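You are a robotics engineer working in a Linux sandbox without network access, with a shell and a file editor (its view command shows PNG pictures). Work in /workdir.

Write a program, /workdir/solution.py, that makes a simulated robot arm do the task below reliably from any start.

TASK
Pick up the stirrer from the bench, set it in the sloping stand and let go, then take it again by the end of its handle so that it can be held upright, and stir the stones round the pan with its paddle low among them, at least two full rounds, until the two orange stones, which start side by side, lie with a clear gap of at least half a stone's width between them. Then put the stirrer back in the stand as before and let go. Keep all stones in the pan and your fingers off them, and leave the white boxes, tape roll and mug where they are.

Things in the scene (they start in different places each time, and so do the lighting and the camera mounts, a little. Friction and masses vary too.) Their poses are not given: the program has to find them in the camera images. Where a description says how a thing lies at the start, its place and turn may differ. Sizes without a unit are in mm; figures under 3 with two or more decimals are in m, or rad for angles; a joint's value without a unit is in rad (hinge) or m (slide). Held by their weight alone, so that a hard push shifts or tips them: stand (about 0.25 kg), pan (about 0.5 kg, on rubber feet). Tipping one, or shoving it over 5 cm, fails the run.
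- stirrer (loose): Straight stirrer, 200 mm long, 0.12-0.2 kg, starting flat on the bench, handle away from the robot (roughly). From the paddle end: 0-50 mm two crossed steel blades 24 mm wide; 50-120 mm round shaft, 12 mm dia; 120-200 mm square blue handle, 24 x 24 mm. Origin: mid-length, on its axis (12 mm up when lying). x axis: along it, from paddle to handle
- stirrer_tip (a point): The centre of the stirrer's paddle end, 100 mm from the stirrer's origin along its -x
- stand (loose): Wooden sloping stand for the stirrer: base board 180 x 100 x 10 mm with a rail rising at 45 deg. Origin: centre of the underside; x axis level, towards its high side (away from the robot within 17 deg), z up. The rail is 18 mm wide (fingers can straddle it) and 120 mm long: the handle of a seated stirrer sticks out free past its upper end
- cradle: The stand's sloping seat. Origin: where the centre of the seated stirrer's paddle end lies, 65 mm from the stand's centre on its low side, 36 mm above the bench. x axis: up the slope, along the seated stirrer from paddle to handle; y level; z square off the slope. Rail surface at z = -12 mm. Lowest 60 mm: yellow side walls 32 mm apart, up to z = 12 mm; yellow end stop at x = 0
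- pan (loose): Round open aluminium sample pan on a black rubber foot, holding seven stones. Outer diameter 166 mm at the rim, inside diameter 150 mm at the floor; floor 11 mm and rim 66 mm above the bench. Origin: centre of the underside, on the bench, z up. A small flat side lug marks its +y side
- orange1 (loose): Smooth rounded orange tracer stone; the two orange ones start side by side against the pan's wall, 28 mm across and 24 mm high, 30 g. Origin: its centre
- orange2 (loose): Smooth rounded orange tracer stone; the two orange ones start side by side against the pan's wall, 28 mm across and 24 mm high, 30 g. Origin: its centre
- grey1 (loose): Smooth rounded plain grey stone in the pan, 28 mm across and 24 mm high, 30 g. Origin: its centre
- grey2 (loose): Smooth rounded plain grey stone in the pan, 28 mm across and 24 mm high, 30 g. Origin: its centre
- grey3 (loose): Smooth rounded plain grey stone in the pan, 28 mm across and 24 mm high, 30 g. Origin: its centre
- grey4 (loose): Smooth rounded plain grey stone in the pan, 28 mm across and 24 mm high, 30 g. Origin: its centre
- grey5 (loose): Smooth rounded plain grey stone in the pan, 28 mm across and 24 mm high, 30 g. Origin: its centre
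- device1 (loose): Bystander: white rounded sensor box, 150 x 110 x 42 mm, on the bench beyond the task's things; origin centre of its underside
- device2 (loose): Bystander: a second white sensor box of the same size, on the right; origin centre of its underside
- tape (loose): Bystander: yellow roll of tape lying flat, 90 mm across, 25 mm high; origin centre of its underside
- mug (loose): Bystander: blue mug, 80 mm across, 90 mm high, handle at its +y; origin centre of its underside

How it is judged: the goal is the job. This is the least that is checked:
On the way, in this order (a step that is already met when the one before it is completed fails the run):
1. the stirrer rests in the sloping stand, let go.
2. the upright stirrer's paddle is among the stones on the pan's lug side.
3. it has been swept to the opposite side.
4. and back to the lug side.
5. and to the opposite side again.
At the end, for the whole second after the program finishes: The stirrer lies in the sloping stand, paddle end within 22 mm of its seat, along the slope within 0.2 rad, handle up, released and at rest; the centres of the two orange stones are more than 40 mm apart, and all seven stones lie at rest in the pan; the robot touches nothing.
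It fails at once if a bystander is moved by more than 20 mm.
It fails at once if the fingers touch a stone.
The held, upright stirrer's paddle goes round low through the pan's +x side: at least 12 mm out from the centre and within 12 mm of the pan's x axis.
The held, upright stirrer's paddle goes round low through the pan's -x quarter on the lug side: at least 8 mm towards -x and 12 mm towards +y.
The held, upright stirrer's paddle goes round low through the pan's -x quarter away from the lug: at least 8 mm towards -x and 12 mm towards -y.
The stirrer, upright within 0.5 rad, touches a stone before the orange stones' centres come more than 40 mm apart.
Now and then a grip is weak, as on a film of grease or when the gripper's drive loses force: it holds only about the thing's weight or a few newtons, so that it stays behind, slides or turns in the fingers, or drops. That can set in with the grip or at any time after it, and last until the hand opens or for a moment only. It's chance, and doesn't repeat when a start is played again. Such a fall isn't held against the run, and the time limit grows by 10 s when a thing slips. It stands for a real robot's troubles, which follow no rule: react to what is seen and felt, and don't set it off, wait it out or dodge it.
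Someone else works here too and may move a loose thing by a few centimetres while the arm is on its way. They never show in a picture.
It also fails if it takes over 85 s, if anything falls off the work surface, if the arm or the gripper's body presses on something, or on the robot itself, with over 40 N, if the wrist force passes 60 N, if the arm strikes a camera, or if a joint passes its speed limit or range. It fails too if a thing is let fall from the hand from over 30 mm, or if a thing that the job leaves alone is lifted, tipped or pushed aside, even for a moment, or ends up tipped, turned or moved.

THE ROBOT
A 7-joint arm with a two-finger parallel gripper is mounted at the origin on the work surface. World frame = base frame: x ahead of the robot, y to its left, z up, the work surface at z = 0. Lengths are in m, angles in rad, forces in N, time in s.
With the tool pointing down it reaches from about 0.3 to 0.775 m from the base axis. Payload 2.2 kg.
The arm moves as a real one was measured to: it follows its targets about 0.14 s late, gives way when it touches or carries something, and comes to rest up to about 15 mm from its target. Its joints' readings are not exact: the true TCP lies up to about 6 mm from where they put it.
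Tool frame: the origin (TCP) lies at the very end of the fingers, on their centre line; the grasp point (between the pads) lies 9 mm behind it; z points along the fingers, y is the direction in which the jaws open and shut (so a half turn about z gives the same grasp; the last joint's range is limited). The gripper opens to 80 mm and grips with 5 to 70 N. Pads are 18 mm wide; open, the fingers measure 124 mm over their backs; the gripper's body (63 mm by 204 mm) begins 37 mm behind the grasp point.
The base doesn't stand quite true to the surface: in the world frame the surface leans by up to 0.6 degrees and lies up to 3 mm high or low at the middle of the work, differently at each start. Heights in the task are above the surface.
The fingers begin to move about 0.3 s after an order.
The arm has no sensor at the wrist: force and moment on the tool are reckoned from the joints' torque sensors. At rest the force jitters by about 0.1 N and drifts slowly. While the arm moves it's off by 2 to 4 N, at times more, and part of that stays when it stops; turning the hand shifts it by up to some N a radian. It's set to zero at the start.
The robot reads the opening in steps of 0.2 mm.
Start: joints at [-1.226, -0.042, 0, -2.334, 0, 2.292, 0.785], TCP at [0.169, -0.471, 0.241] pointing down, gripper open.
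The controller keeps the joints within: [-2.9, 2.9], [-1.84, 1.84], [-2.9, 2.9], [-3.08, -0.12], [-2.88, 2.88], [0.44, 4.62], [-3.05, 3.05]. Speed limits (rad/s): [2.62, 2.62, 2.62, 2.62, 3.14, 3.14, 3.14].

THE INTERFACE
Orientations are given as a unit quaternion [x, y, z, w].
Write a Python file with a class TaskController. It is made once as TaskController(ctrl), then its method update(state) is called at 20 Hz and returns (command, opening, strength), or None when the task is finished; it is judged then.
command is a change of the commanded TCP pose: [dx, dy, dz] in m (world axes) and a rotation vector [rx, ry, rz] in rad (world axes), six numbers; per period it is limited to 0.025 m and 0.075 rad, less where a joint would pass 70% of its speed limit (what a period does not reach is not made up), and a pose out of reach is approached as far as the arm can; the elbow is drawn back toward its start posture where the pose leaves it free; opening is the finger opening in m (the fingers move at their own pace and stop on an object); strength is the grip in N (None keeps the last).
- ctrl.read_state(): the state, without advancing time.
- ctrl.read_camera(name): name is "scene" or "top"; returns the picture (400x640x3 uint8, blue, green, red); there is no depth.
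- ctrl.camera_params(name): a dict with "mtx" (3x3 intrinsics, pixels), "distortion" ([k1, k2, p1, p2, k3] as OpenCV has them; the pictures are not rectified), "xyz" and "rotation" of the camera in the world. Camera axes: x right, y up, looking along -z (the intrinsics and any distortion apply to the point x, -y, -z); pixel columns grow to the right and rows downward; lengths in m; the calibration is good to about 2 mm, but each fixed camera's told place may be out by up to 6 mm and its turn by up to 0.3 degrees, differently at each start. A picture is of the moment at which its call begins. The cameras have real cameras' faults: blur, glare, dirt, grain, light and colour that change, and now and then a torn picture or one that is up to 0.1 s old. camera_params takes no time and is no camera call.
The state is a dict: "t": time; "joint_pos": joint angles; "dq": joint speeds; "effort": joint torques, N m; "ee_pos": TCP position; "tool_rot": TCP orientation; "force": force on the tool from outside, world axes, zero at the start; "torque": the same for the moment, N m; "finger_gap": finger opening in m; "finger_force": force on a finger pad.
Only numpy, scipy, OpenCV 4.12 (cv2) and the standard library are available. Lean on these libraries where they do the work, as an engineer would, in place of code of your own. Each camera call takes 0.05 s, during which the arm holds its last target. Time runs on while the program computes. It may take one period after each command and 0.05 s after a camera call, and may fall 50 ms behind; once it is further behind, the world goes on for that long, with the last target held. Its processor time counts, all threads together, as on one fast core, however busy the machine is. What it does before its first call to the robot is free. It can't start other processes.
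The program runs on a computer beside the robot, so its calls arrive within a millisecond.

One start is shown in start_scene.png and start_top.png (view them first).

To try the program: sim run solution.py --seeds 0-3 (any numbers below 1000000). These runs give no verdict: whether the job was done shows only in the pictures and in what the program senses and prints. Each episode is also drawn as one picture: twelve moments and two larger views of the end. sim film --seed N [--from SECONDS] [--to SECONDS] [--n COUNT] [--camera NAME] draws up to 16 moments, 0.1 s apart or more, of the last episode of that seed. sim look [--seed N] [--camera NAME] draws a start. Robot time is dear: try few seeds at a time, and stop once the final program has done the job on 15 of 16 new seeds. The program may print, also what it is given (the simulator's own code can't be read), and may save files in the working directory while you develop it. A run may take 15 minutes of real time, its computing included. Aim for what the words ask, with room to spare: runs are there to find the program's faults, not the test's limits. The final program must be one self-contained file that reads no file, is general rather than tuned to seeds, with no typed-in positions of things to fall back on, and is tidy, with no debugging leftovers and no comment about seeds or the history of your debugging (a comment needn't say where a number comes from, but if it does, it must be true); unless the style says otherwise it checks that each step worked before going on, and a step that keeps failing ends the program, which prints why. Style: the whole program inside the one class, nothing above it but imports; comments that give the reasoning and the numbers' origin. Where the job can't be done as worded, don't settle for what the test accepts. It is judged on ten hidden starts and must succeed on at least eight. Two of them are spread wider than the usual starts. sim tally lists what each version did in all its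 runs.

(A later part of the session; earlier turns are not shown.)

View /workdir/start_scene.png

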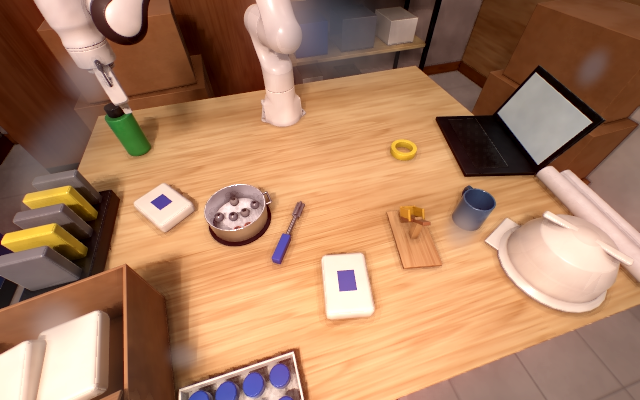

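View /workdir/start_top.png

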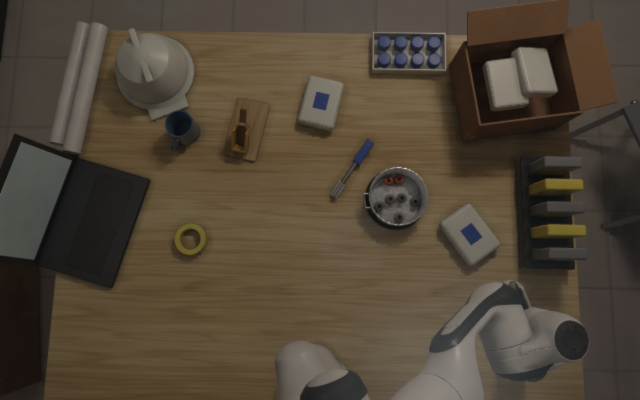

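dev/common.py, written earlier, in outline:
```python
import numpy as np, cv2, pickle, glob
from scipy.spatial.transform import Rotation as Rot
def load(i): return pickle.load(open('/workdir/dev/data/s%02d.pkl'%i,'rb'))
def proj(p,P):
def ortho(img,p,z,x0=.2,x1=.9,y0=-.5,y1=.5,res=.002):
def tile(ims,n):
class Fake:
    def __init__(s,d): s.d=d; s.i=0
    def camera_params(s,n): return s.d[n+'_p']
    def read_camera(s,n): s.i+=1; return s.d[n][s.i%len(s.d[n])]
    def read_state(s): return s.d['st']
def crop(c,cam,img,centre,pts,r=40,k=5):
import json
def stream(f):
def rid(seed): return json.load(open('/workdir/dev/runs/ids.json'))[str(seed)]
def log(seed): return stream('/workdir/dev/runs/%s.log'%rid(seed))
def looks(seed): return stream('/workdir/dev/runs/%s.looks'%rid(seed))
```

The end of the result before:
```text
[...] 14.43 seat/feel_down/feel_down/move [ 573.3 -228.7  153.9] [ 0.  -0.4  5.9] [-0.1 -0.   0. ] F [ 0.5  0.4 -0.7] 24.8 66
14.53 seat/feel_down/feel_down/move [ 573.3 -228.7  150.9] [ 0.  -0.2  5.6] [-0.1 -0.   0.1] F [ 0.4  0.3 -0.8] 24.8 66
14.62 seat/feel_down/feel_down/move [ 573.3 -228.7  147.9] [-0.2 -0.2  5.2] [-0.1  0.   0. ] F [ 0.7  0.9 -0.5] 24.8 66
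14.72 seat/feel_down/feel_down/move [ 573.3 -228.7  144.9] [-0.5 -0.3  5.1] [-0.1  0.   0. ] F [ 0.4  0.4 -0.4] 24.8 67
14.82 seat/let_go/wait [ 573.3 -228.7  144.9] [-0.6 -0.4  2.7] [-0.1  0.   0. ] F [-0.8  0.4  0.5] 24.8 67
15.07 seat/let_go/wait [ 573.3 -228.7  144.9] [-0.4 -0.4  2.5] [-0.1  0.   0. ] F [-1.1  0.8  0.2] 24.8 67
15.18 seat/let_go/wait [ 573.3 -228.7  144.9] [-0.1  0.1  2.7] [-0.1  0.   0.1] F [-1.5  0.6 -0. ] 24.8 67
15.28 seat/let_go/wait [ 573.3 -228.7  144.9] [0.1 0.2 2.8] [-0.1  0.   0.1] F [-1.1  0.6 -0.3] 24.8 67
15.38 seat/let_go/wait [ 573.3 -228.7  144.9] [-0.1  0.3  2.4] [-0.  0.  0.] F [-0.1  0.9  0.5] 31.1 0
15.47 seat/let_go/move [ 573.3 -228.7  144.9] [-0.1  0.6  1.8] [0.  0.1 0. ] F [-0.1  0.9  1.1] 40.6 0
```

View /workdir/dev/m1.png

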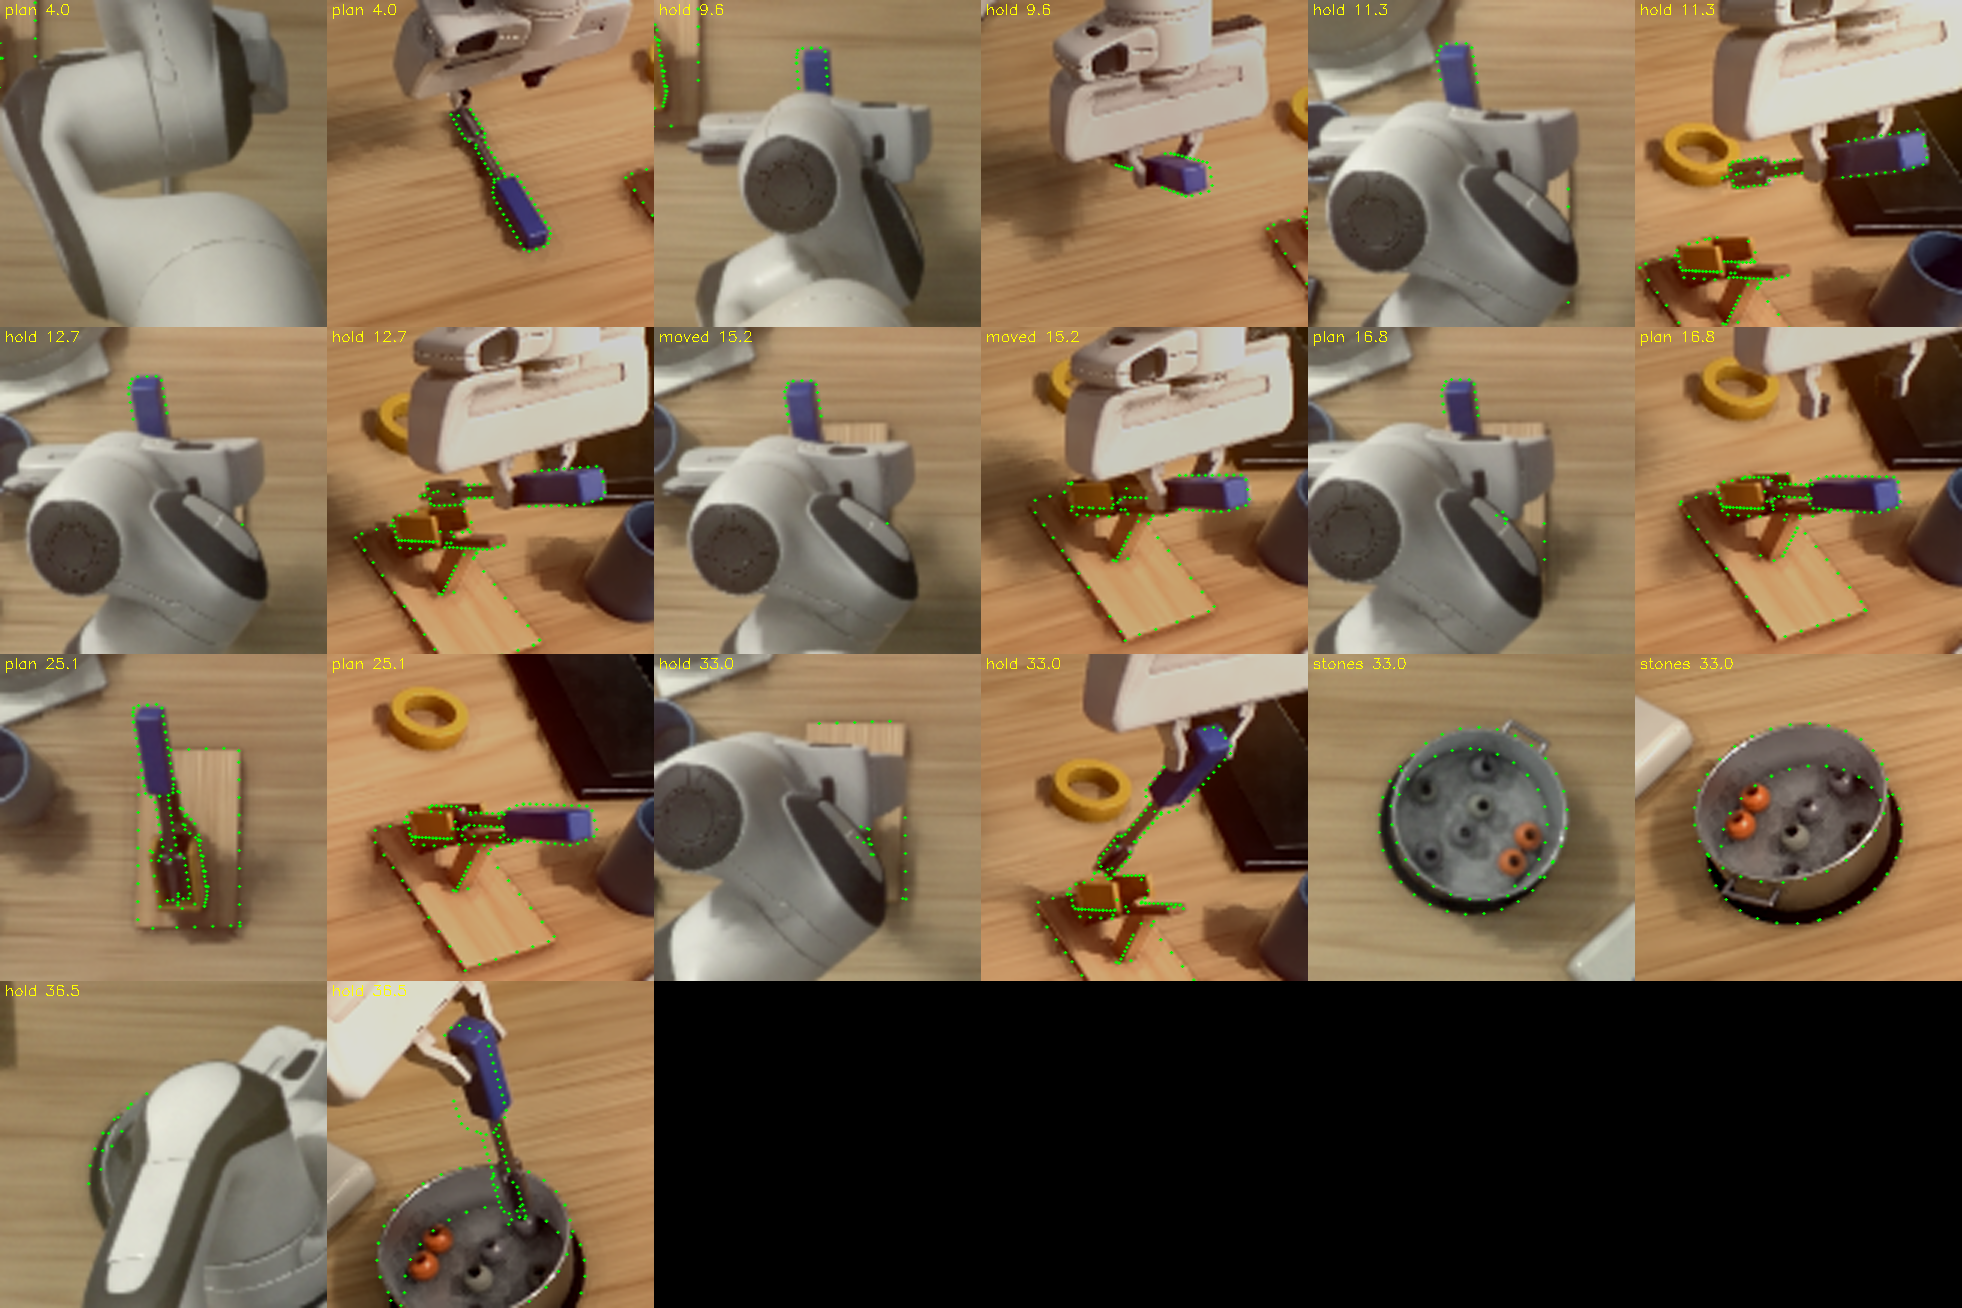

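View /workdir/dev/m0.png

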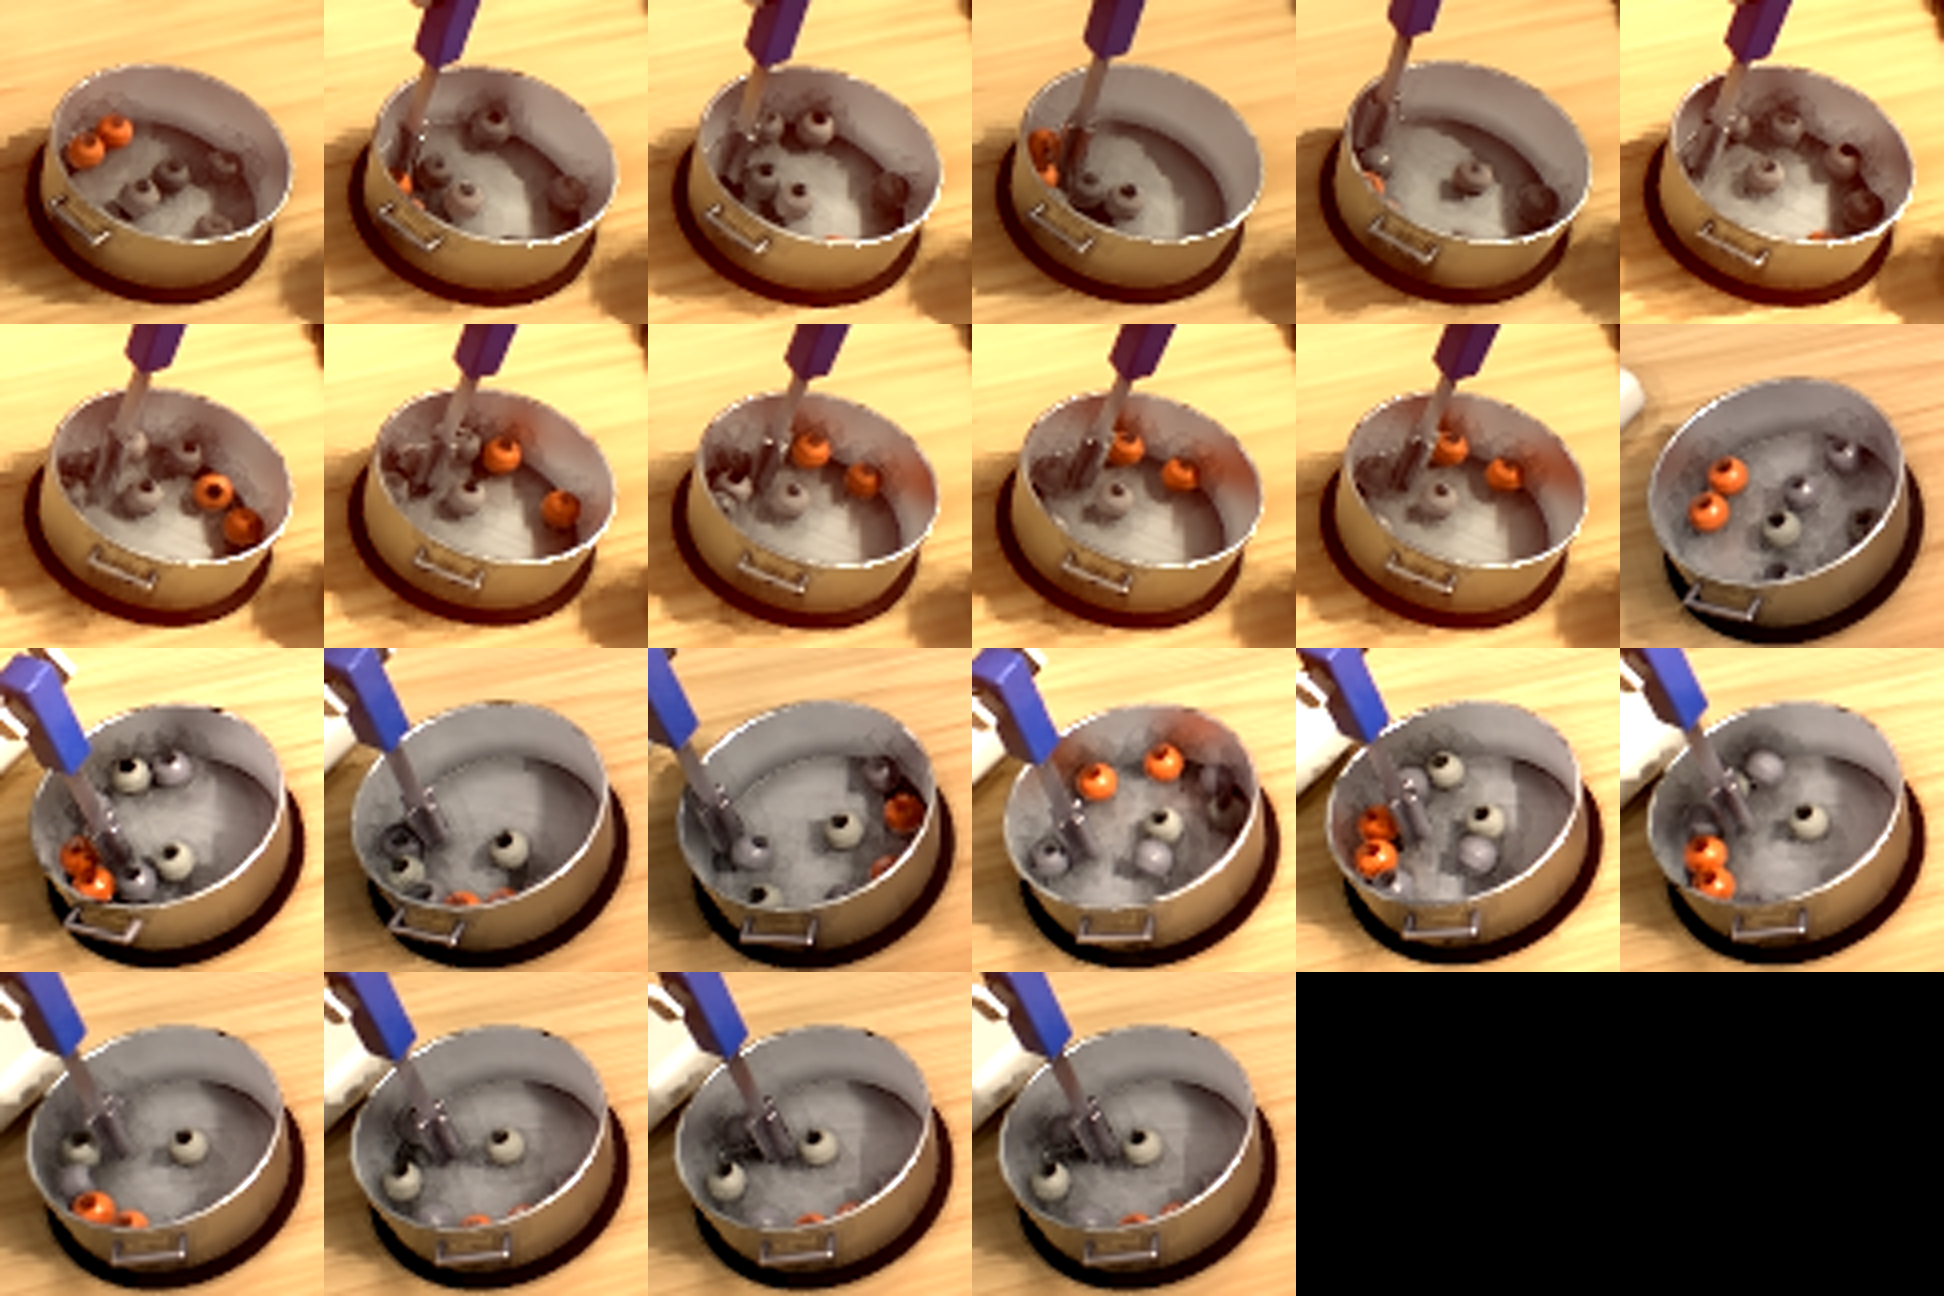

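```bash
cd /workdir; sim film --seed 3 --from 38.7 --to 42.4 --n 16 --camera scene; sim film --seed 2 --from 27.6 --to 31.3 --n 16 --camera scene; ls -t pics | head -3; python3 -c "
import cv2,glob,os
for f in sorted(glob.glob('pics/*'),key=os.path.getmtime)[-2:]: print(f,cv2.imread(f).shape)"
```

```text
picture: /workdir/pics/part_0_3.png
picture: /workdir/pics/part_1_2.png
part_1_2.png
part_0_3.png
film_31_3.png
pics/part_0_3.png (900, 1200, 3)
pics/part_1_2.png (900, 1200, 3)
```

```bash
cd /workdir/dev; cat > fz.py <<'E'
from common import *
import sys
ims=[]
for f,u,v in zip(*[iter(sys.argv[2:])]*3):
    a=cv2.imread(f);u=int(u);v=int(v);r=int(sys.argv[1])
    for i in range(a.shape[0]//225*4): ims.append(cv2.resize(a[i//4*225+v-r:i//4*225+v+r,i%4*300+u-r:i%4*300+u+r],(240,240),interpolation=cv2.INTER_CUBIC))
cv2.imwrite('m0.png',tile(ims,8))
E
python3 fz.py 24 ../pics/part_0_3.png 107 133 ../pics/part_1_2.png 205 108
```

View /workdir/dev/m0.png

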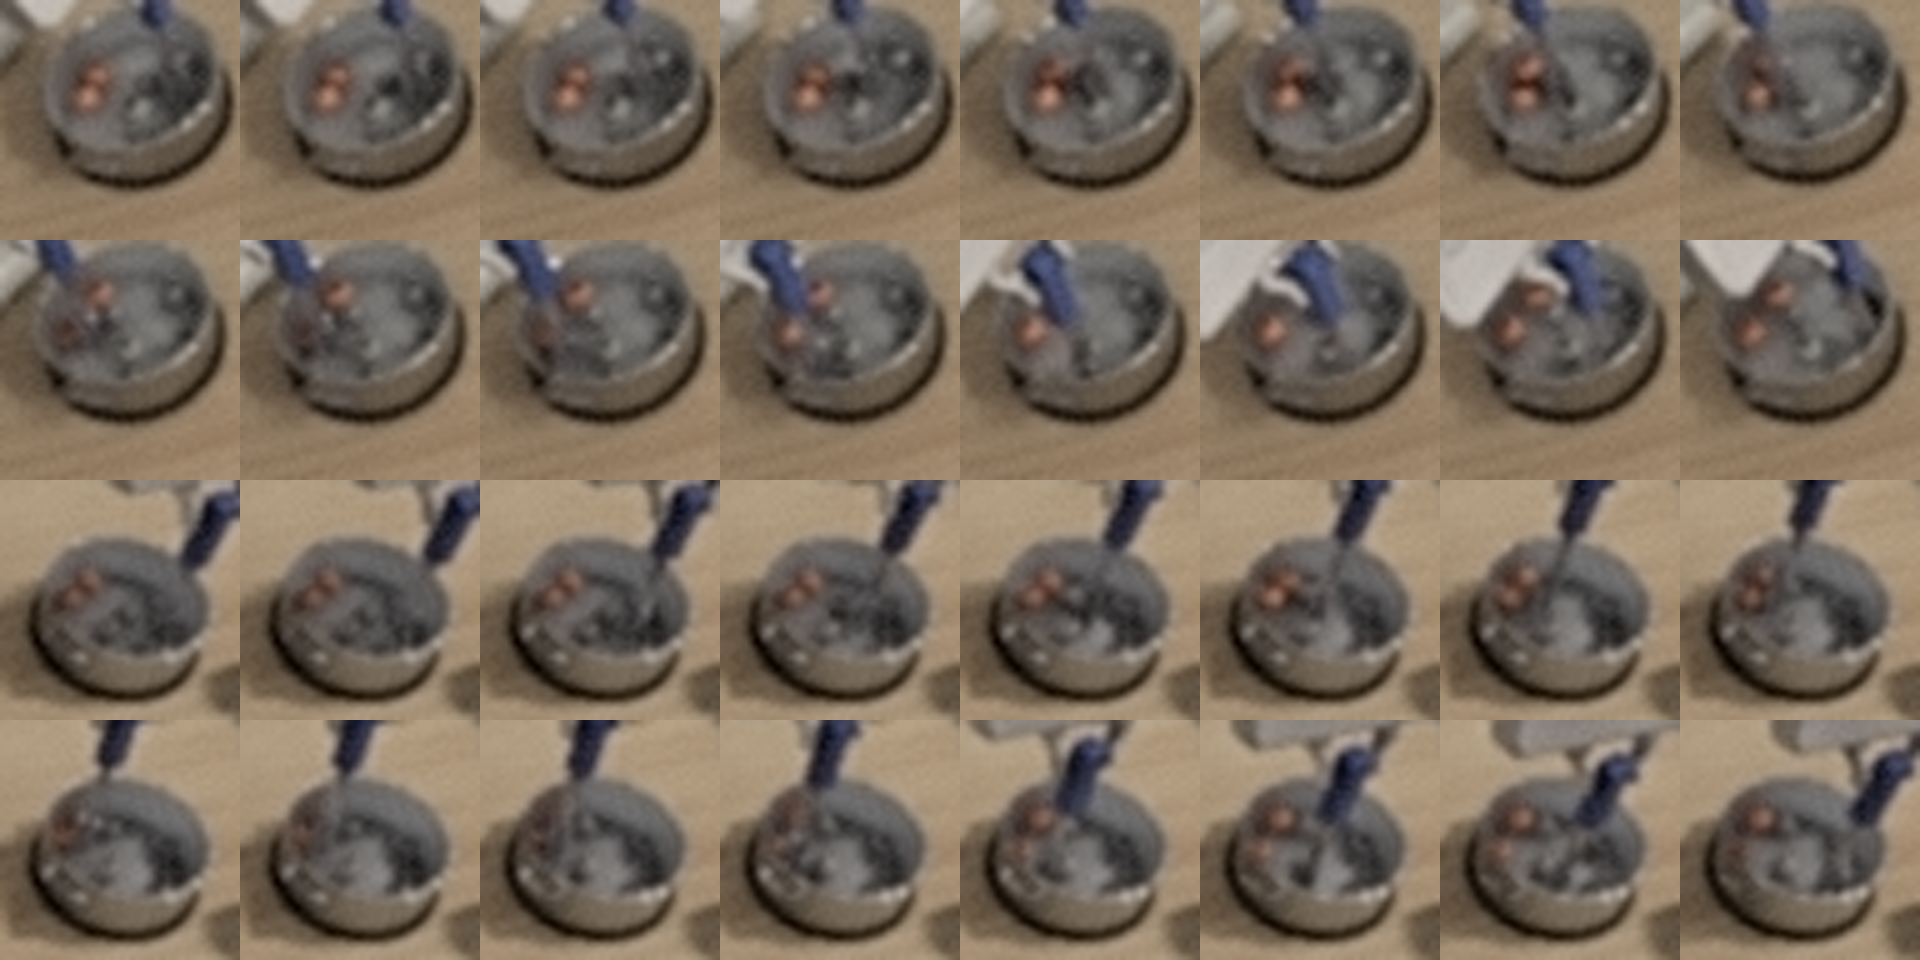

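```bash
cd /workdir/dev; cat > s2d.py <<'E'
import numpy as np,sys
from scipy.ndimage import uniform_filter1d
from multiprocessing import Pool
def mk(wp):
    P=[]
    for (r0,a0,_),(r1,a1,v) in zip(wp,wp[1:]):
        n=int(np.hypot(r1-r0,(r0+r1)/2*(a1-a0))/v*1000)+1;P.append(np.linspace(r0,r1,n)*np.exp(1j*np.linspace(a0,a1,n)))
    P=np.concatenate(P)/1e3;return uniform_filter1d(P.real,200,mode='nearest')+1j*uniform_filter1d(P.imag,200,mode='nearest')
def sim(arg):
    name,wp,yaw=arg;N=120;g=np.random.default_rng(1);cn=lambda *s:g.normal(size=s)+1j*g.normal(size=s)
    x=np.array([57*np.exp(-.28j),57*np.exp(.28j),-3-10j,-2+22j,-18-48j,-20+50j,-53+0j])/1e3+.0012*cn(N,7)*[.4,.4,1,1,1,1,1]
    v=0*x;w=np.zeros((N,7));mu=g.uniform(.3,.9,(N,1));err=.002*cn(N);path=mk(wp)
    b=np.exp(1j*(g.uniform(0,1.57,N) if yaw is None else yaw+.1*g.normal(size=N)))[:,None,None]*np.array([1,1j])
    p=path[0]+err;pv=0*p;c=0*p;cv=0*p;dt=.001;R=.014;m=.03;I=.4*m*R*R;i,j=np.triu_indices(7,1);A=np.zeros((21,7));A[range(21),i]=1;B=np.zeros((21,7));B[range(21),j]=1
    T={};mx=0
    def con(key,n,pen,rel,spin,mu):
        u=rel*n.conj();fn=np.where(pen>0,np.maximum(4000*pen-4*u.real,0),0)
        ft=np.clip(T.get(key,0)-1500*dt*(u.imag-spin*R),-mu*fn,mu*fn);T[key]=ft;return n*(fn+1j*ft),-ft*R
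    for tg in path:
        d=x[:,i]-x[:,j];f,t=con(0,d/abs(d),2*R-abs(d),v[:,i]-v[:,j],w[:,i]+w[:,j],mu);F=f@(A-B);Q=t@(A+B)
        d=c[:,None]-x;f,t=con(1,d/abs(d),abs(d)-.0615,v-cv[:,None],w,mu);F+=f;Q+=t;Fc=-f.sum(1)
        d=(x-p[:,None])[...,None];d=d-np.clip((d*b.conj()).real,-.0105,.0105)*b
        f,t=con(2,d/abs(d),R+.002-abs(d),(v-pv[:,None])[...,None],w[...,None],mu[...,None]);F+=f.sum(2);Q+=t.sum(2)
        pv+=dt*(900*(tg+err-p)-30*pv-f.sum((1,2)))/.5;p=p+dt*pv
        v+=dt*F/m;w+=dt*Q/I;v*=np.maximum(0,1-mu*9.8*dt/(abs(v)+1e-9));w*=np.maximum(0,1-mu*9.8*m*.003/I*dt/(abs(w)+1e-9))*.99;x=x+dt*v
        cv+=dt*Fc/.6;cv*=np.maximum(0,1-3.5/.6*dt/(abs(cv)+1e-9));c=c+dt*cv
    s=abs(x[:,0]-x[:,1])*1e3
    return '%-22s yaw %s ok %.2f  sep10%% %.0f  pan med %.1f max %.1f'%(name,yaw,(s>52).mean(),np.percentile(s,10),np.median(abs(c))*1e3,abs(c).max()*1e3)
if __name__=='__main__':
    J=[]
    for yaw in(0,.785):
        for nm,wp in {'diag':[(36,0,40),(46,.2,40),(51,.6,40)],'rad44':[(44,0,40),(55,.3,40)],'rad50':[(50,0,40),(57,.2,40)],'rad58':[(58,0,40)],'wiggle':[(41,0,40),(45,.14,40),(50,-.14,40),(56,.14,40)],'diag57':[(40,0,40),(57,.35,40)]}.items():
            J.append((nm,[(26,0,0)]+wp+[(wp[-1][0],1.5,80),(33,2.2,80)],yaw))
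    print('\n'.join(Pool(4).map(sim,J)))
E
time OMP_NUM_THREADS=1 python3 s2d.py
```

```text
diag                   yaw 0 ok 0.95  sep10% 53  pan med 8.6 max 13.5
rad44                  yaw 0 ok 1.00  sep10% 57  pan med 12.7 max 17.6
rad50                  yaw 0 ok 1.00  sep10% 57  pan med 14.6 max 19.6
rad58                  yaw 0 ok 1.00  sep10% 56  pan med 15.8 max 20.7
wiggle                 yaw 0 ok 1.00  sep10% 59  pan med 13.6 max 18.7
diag57                 yaw 0 ok 1.00  sep10% 58  pan med 14.6 max 19.8
diag                   yaw 0.785 ok 0.15  sep10% 48  pan med 6.5 max 11.7
rad44                  yaw 0.785 ok 0.41  sep10% 49  pan med 12.8 max 17.8
rad50                  yaw 0.785 ok 0.40  sep10% 49  pan med 15.1 max 19.8
rad58                  yaw 0.785 ok 0.38  sep10% 48  pan med 16.1 max 21.0
wiggle                 yaw 0.785 ok 0.96  sep10% 54  pan med 14.4 max 18.9
diag57                 yaw 0.785 ok 0.63  sep10% 50  pan med 14.3 max 19.7

real	0m2.116s
user	0m7.215s
sys	0m0.052s
```

```bash
cd /workdir/dev; cat > s2e.py <<'E'
from s2d import *
J=[]
for r in(39,42,45):
  for a in(.25,.4):
    J.append(('one %d %.2f'%(r,a),[(26,0,0),(r,0,40),(r,a,40),(30,a,40)],0))
    J.append(('both %d %.2f'%(r,a),[(26,0,0),(r,0,40),(r,-a,40),(r,a,40),(30,a,40)],0))
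for r in (42,44):
  for R in (55,58,61):
    for arc in (1.5,3,4.7):
      J.append(('drive %d %d %.1f'%(r,R,arc),[(26,0,0),(r,0,40),(r,-.33,40),(r+2,.25,50),(r+4,0,50),(R,0,50),(R,arc,80),(R,arc-.15,60),(30,arc-.15,60)],0))
for r in (30,33,36,39,42,46): J.append(('rounds %d'%r,[(26,0,0),(r,1,80),(r,13,90)],0))
print('\n'.join(Pool(4).map(sim,J)))
E
OMP_NUM_THREADS=1 python3 s2e.py
```

```text
one 39 0.25            yaw 0 ok 0.00  sep10% 35  pan med 0.0 max 0.0
both 39 0.25           yaw 0 ok 0.00  sep10% 39  pan med 0.0 max 0.0
one 39 0.40            yaw 0 ok 0.00  sep10% 38  pan med 0.0 max 0.9
both 39 0.40           yaw 0 ok 0.05  sep10% 43  pan med 0.0 max 0.5
one 42 0.25            yaw 0 ok 0.00  sep10% 37  pan med 0.0 max 2.2
both 42 0.25           yaw 0 ok 0.00  sep10% 40  pan med 0.0 max 1.1
one 42 0.40            yaw 0 ok 0.00  sep10% 40  pan med 0.0 max 3.9
both 42 0.40           yaw 0 ok 0.17  sep10% 45  pan med 0.0 max 3.5
one 45 0.25            yaw 0 ok 0.00  sep10% 38  pan med 0.0 max 5.0
both 45 0.25           yaw 0 ok 0.00  sep10% 39  pan med 0.0 max 4.8
one 45 0.40            yaw 0 ok 0.00  sep10% 41  pan med 1.1 max 6.9
both 45 0.40           yaw 0 ok 0.09  sep10% 46  pan med 2.2 max 6.8
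drive 42 55 1.5        yaw 0 ok 1.00  sep10% 61  pan med 12.6 max 17.5
drive 42 55 3.0        yaw 0 ok 0.92  sep10% 52  pan med 11.1 max 16.7
drive 42 55 4.7        yaw 0 ok 0.31  sep10% 42  pan med 14.1 max 19.9
drive 42 58 1.5        yaw 0 ok 1.00  sep10% 61  pan med 15.7 max 20.7
drive 42 58 3.0        yaw 0 ok 0.86  sep10% 51  pan med 8.3 max 19.7
drive 42 58 4.7        yaw 0 ok 0.32  sep10% 45  pan med 17.4 max 31.1
drive 42 61 1.5        yaw 0 ok 1.00  sep10% 62  pan med 18.8 max 23.8
drive 42 61 3.0        yaw 0 ok 0.70  sep10% 48  pan med 11.8 max 23.3
drive 42 61 4.7        yaw 0 ok 0.38  sep10% 44  pan med 19.4 max 24.6
drive 44 55 1.5        yaw 0 ok 1.00  sep10% 59  pan med 12.7 max 17.5
drive 44 55 3.0        yaw 0 ok 0.80  sep10% 51  pan med 10.9 max 16.6
drive 44 55 4.7        yaw 0 ok 0.17  sep10% 41  pan med 13.9 max 19.9
drive 44 58 1.5        yaw 0 ok 1.00  sep10% 60  pan med 15.8 max 20.6
drive 44 58 3.0        yaw 0 ok 0.72  sep10% 50  pan med 8.6 max 19.6
drive 44 58 4.7        yaw 0 ok 0.24  sep10% 43  pan med 17.5 max 32.1
drive 44 61 1.5        yaw 0 ok 1.00  sep10% 60  pan med 18.9 max 23.7
drive 44 61 3.0        yaw 0 ok 0.57  sep10% 48  pan med 12.1 max 23.1
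drive 44 61 4.7        yaw 0 ok 0.32  sep10% 43  pan med 19.4 max 24.8
rounds 30              yaw 0 ok 0.12  sep10% 28  pan med 7.4 max 19.2
rounds 33              yaw 0 ok 0.05  sep10% 30  pan med 10.4 max 20.5
rounds 36              yaw 0 ok 0.11  sep10% 28  pan med 7.8 max 17.7
rounds 39              yaw 0 ok 0.01  sep10% 28  pan med 5.1 max 27.2
rounds 42              yaw 0 ok 0.01  sep10% 28  pan med 2.2 max 26.9
rounds 46              yaw 0 ok 0.00  sep10% 28  pan med 4.1 max 15.4
```

```bash
cd /workdir/dev; sed -i 's/g.uniform(.3,.9,(N,1))/g.uniform(.2,.7,(N,1))/; s/err=.002\*cn/err=.003*cn/; s/N=120/N=200/' s2d.py; cat > s2e.py <<'E'
from s2d import *
J=[]
P={'A':[(26,0,0),(42,0,40),(57,.3,40),(58,.65,60),(52,.55,60)],
   'B':[(26,0,0),(42,0,40),(48,-.33,40),(55,0,60),(58,.65,60),(52,.55,60)],
   'C':[(26,0,0),(42,0,40),(54,-.3,40),(57,-.55,60),(57,.65,70),(52,.55,60)],
   'D':[(26,0,0),(45,0,40),(54,-.25,40),(55,-.5,60),(55,.7,70)]}
for k,w in P.items():
    for yaw in (0,.25,-.25): J.append((k,w+[(33,w[-1][1],60)],yaw))
    for r in (26,30,34,38,42): J.append((k+' rounds %d'%r,w+[(r,w[-1][1]+.1,60),(r,18,90)],0))
print('\n'.join(Pool(4).map(sim,J)))
E
OMP_NUM_THREADS=1 python3 s2e.py
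```

```text
A                      yaw 0 ok 0.86  sep10% 51  pan med 14.2 max 23.8
A                      yaw 0.25 ok 0.72  sep10% 49  pan med 14.1 max 24.0
A                      yaw -0.25 ok 0.57  sep10% 49  pan med 13.2 max 22.7
A rounds 26            yaw 0 ok 0.59  sep10% 41  pan med 12.3 max 22.8
A rounds 30            yaw 0 ok 0.49  sep10% 33  pan med 12.6 max 23.3
A rounds 34            yaw 0 ok 0.45  sep10% 33  pan med 12.4 max 21.6
A rounds 38            yaw 0 ok 0.28  sep10% 28  pan med 7.4 max 30.5
A rounds 42            yaw 0 ok 0.11  sep10% 28  pan med 3.8 max 27.3
B                      yaw 0 ok 1.00  sep10% 57  pan med 13.3 max 23.7
B                      yaw 0.25 ok 0.97  sep10% 55  pan med 13.7 max 21.6
B                      yaw -0.25 ok 1.00  sep10% 58  pan med 13.0 max 22.9
B rounds 26            yaw 0 ok 0.82  sep10% 49  pan med 11.6 max 23.7
B rounds 30            yaw 0 ok 0.79  sep10% 45  pan med 12.5 max 23.7
B rounds 34            yaw 0 ok 0.69  sep10% 39  pan med 12.2 max 22.2
B rounds 38            yaw 0 ok 0.57  sep10% 34  pan med 6.6 max 35.3
B rounds 42            yaw 0 ok 0.24  sep10% 36  pan med 3.6 max 22.4
C                      yaw 0 ok 1.00  sep10% 68  pan med 15.2 max 23.8
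C                      yaw 0.25 ok 1.00  sep10% 64  pan med 15.2 max 22.4
C                      yaw -0.25 ok 0.98  sep10% 68  pan med 15.6 max 25.5
C rounds 26            yaw 0 ok 0.99  sep10% 66  pan med 14.2 max 23.8
C rounds 30            yaw 0 ok 0.95  sep10% 57  pan med 13.3 max 21.9
C rounds 34            yaw 0 ok 0.84  sep10% 48  pan med 10.4 max 24.6
C rounds 38            yaw 0 ok 0.69  sep10% 33  pan med 6.0 max 22.8
C rounds 42            yaw 0 ok 0.67  sep10% 39  pan med 3.6 max 25.1
D                      yaw 0 ok 1.00  sep10% 66  pan med 14.1 max 22.4
D                      yaw 0.25 ok 0.99  sep10% 62  pan med 13.6 max 22.7
D                      yaw -0.25 ok 1.00  sep10% 65  pan med 13.7 max 22.8
D rounds 26            yaw 0 ok 1.00  sep10% 63  pan med 13.4 max 22.4
D rounds 30            yaw 0 ok 0.96  sep10% 60  pan med 13.8 max 22.4
D rounds 34            yaw 0 ok 0.84  sep10% 46  pan med 10.7 max 26.5
D rounds 38            yaw 0 ok 0.57  sep10% 36  pan med 6.2 max 21.2
D rounds 42            yaw 0 ok 0.51  sep10% 38  pan med 3.8 max 23.3
```

```bash
cd /workdir/dev; python3 - <<'E'
s=open('s2d.py').read()
a=s.index('def mk');b=s.index('def sim')
s=s[:a]+'''def mk(wp):
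    P=[];Y=[]
    for (r0,a0,y0,_),(r1,a1,y1,v) in zip(wp,wp[1:]):
        n=int(max(np.hypot(r1-r0,(r0+r1)/2*(a1-a0))/v,abs(y1-y0)/.9)*1000)+1;P.append(np.linspace(r0,r1,n)*np.exp(1j*np.linspace(a0,a1,n)));Y.append(np.linspace(y0,y1,n))
    P=np.concatenate(P)/1e3;f=lambda a:uniform_filter1d(a,200,mode='nearest');return f(P.real)+1j*f(P.imag),f(np.concatenate(Y))
'''+s[b:]
s=s.replace('path=mk(wp)','path,Y=mk(wp)').replace('    for tg in path:\n','    b0=b\n    for tg,y in zip(path,Y):\n        b=b0*np.exp(1j*y)\n')
open('s2d.py','w').write(s)
E
cat > s2e.py <<'E'
from s2d import *
J=[]
P={'radial42':[(42,0,0,40),(42,1,1,60)],'radial45':[(42,0,0,40),(45,.2,.2,40),(45,1,1,60)],
'scoop48':[(42,0,0,40),(48,.3,.65,60),(48,.9,1.25,60)],
'scoop52':[(42,0,0,40),(52,.3,.85,60),(50,.85,1.25,60)],
'scoop50s':[(42,0,0,40),(50,.3,.75,60),(46,.8,1.0,60)],
'scoop50y':[(42,0,.2,40),(50,.3,.8,60),(47,.9,1.2,60)],
'back+scoop':[(42,0,0,40),(41,-.3,0,50),(43,0,.1,50),(50,.3,.75,60),(46,.8,1.0,60)],
'sym':[(42,0,0,40),(44,-.5,-.5,50),(44,.5,.5,50)],
'sym2':[(42,0,0,40),(46,-.5,-.65,50),(46,.5,.65,50)]}
for k,w in P.items():
    w=[(26,0,w[0][2],0)]+w;_,a,y,_=w[-1]
    J.append((k,w+[(30,a,y,60)],0))
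    for r in (28,33): J.append((k+' rounds %d'%r,w+[(r,a+.1,y,60),(r,18,y,90)],0))
print('\n'.join(Pool(4).map(sim,J)))
E
OMP_NUM_THREADS=1 python3 s2e.py
```

```text
radial42               yaw 0 ok 0.41  sep10% 45  pan med 0.0 max 10.5
radial42 rounds 28     yaw 0 ok 0.49  sep10% 39  pan med 9.0 max 19.0
radial42 rounds 33     yaw 0 ok 0.46  sep10% 37  pan med 8.4 max 18.9
radial45               yaw 0 ok 0.64  sep10% 47  pan med 2.0 max 13.1
radial45 rounds 28     yaw 0 ok 0.59  sep10% 40  pan med 8.4 max 19.0
radial45 rounds 33     yaw 0 ok 0.56  sep10% 35  pan med 9.0 max 18.8
scoop48                yaw 0 ok 0.79  sep10% 50  pan med 3.3 max 15.4
scoop48 rounds 28      yaw 0 ok 0.58  sep10% 38  pan med 8.7 max 17.5
scoop48 rounds 33      yaw 0 ok 0.40  sep10% 34  pan med 8.4 max 20.9
scoop52                yaw 0 ok 0.86  sep10% 52  pan med 5.7 max 18.2
scoop52 rounds 28      yaw 0 ok 0.63  sep10% 39  pan med 8.8 max 17.6
scoop52 rounds 33      yaw 0 ok 0.43  sep10% 32  pan med 9.0 max 20.4
scoop50s               yaw 0 ok 0.68  sep10% 48  pan med 4.0 max 16.4
scoop50s rounds 28     yaw 0 ok 0.59  sep10% 40  pan med 8.4 max 17.6
scoop50s rounds 33     yaw 0 ok 0.54  sep10% 38  pan med 8.3 max 20.1
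scoop50y               yaw 0 ok 0.61  sep10% 49  pan med 5.2 max 16.0
scoop50y rounds 28     yaw 0 ok 0.52  sep10% 37  pan med 8.5 max 18.1
scoop50y rounds 33     yaw 0 ok 0.35  sep10% 34  pan med 8.7 max 18.9
back+scoop             yaw 0 ok 0.90  sep10% 52  pan med 3.2 max 16.4
back+scoop rounds 28   yaw 0 ok 0.66  sep10% 43  pan med 7.4 max 18.1
back+scoop rounds 33   yaw 0 ok 0.65  sep10% 37  pan med 8.4 max 20.0
sym                    yaw 0 ok 0.88  sep10% 52  pan med 1.6 max 11.1
sym rounds 28          yaw 0 ok 0.76  sep10% 44  pan med 6.7 max 17.4
sym rounds 33          yaw 0 ok 0.81  sep10% 49  pan med 3.6 max 20.9
sym2                   yaw 0 ok 0.97  sep10% 55  pan med 3.6 max 13.8
sym2 rounds 28         yaw 0 ok 0.78  sep10% 42  pan med 7.0 max 18.1
sym2 rounds 33         yaw 0 ok 0.82  sep10% 47  pan med 6.5 max 19.5
```

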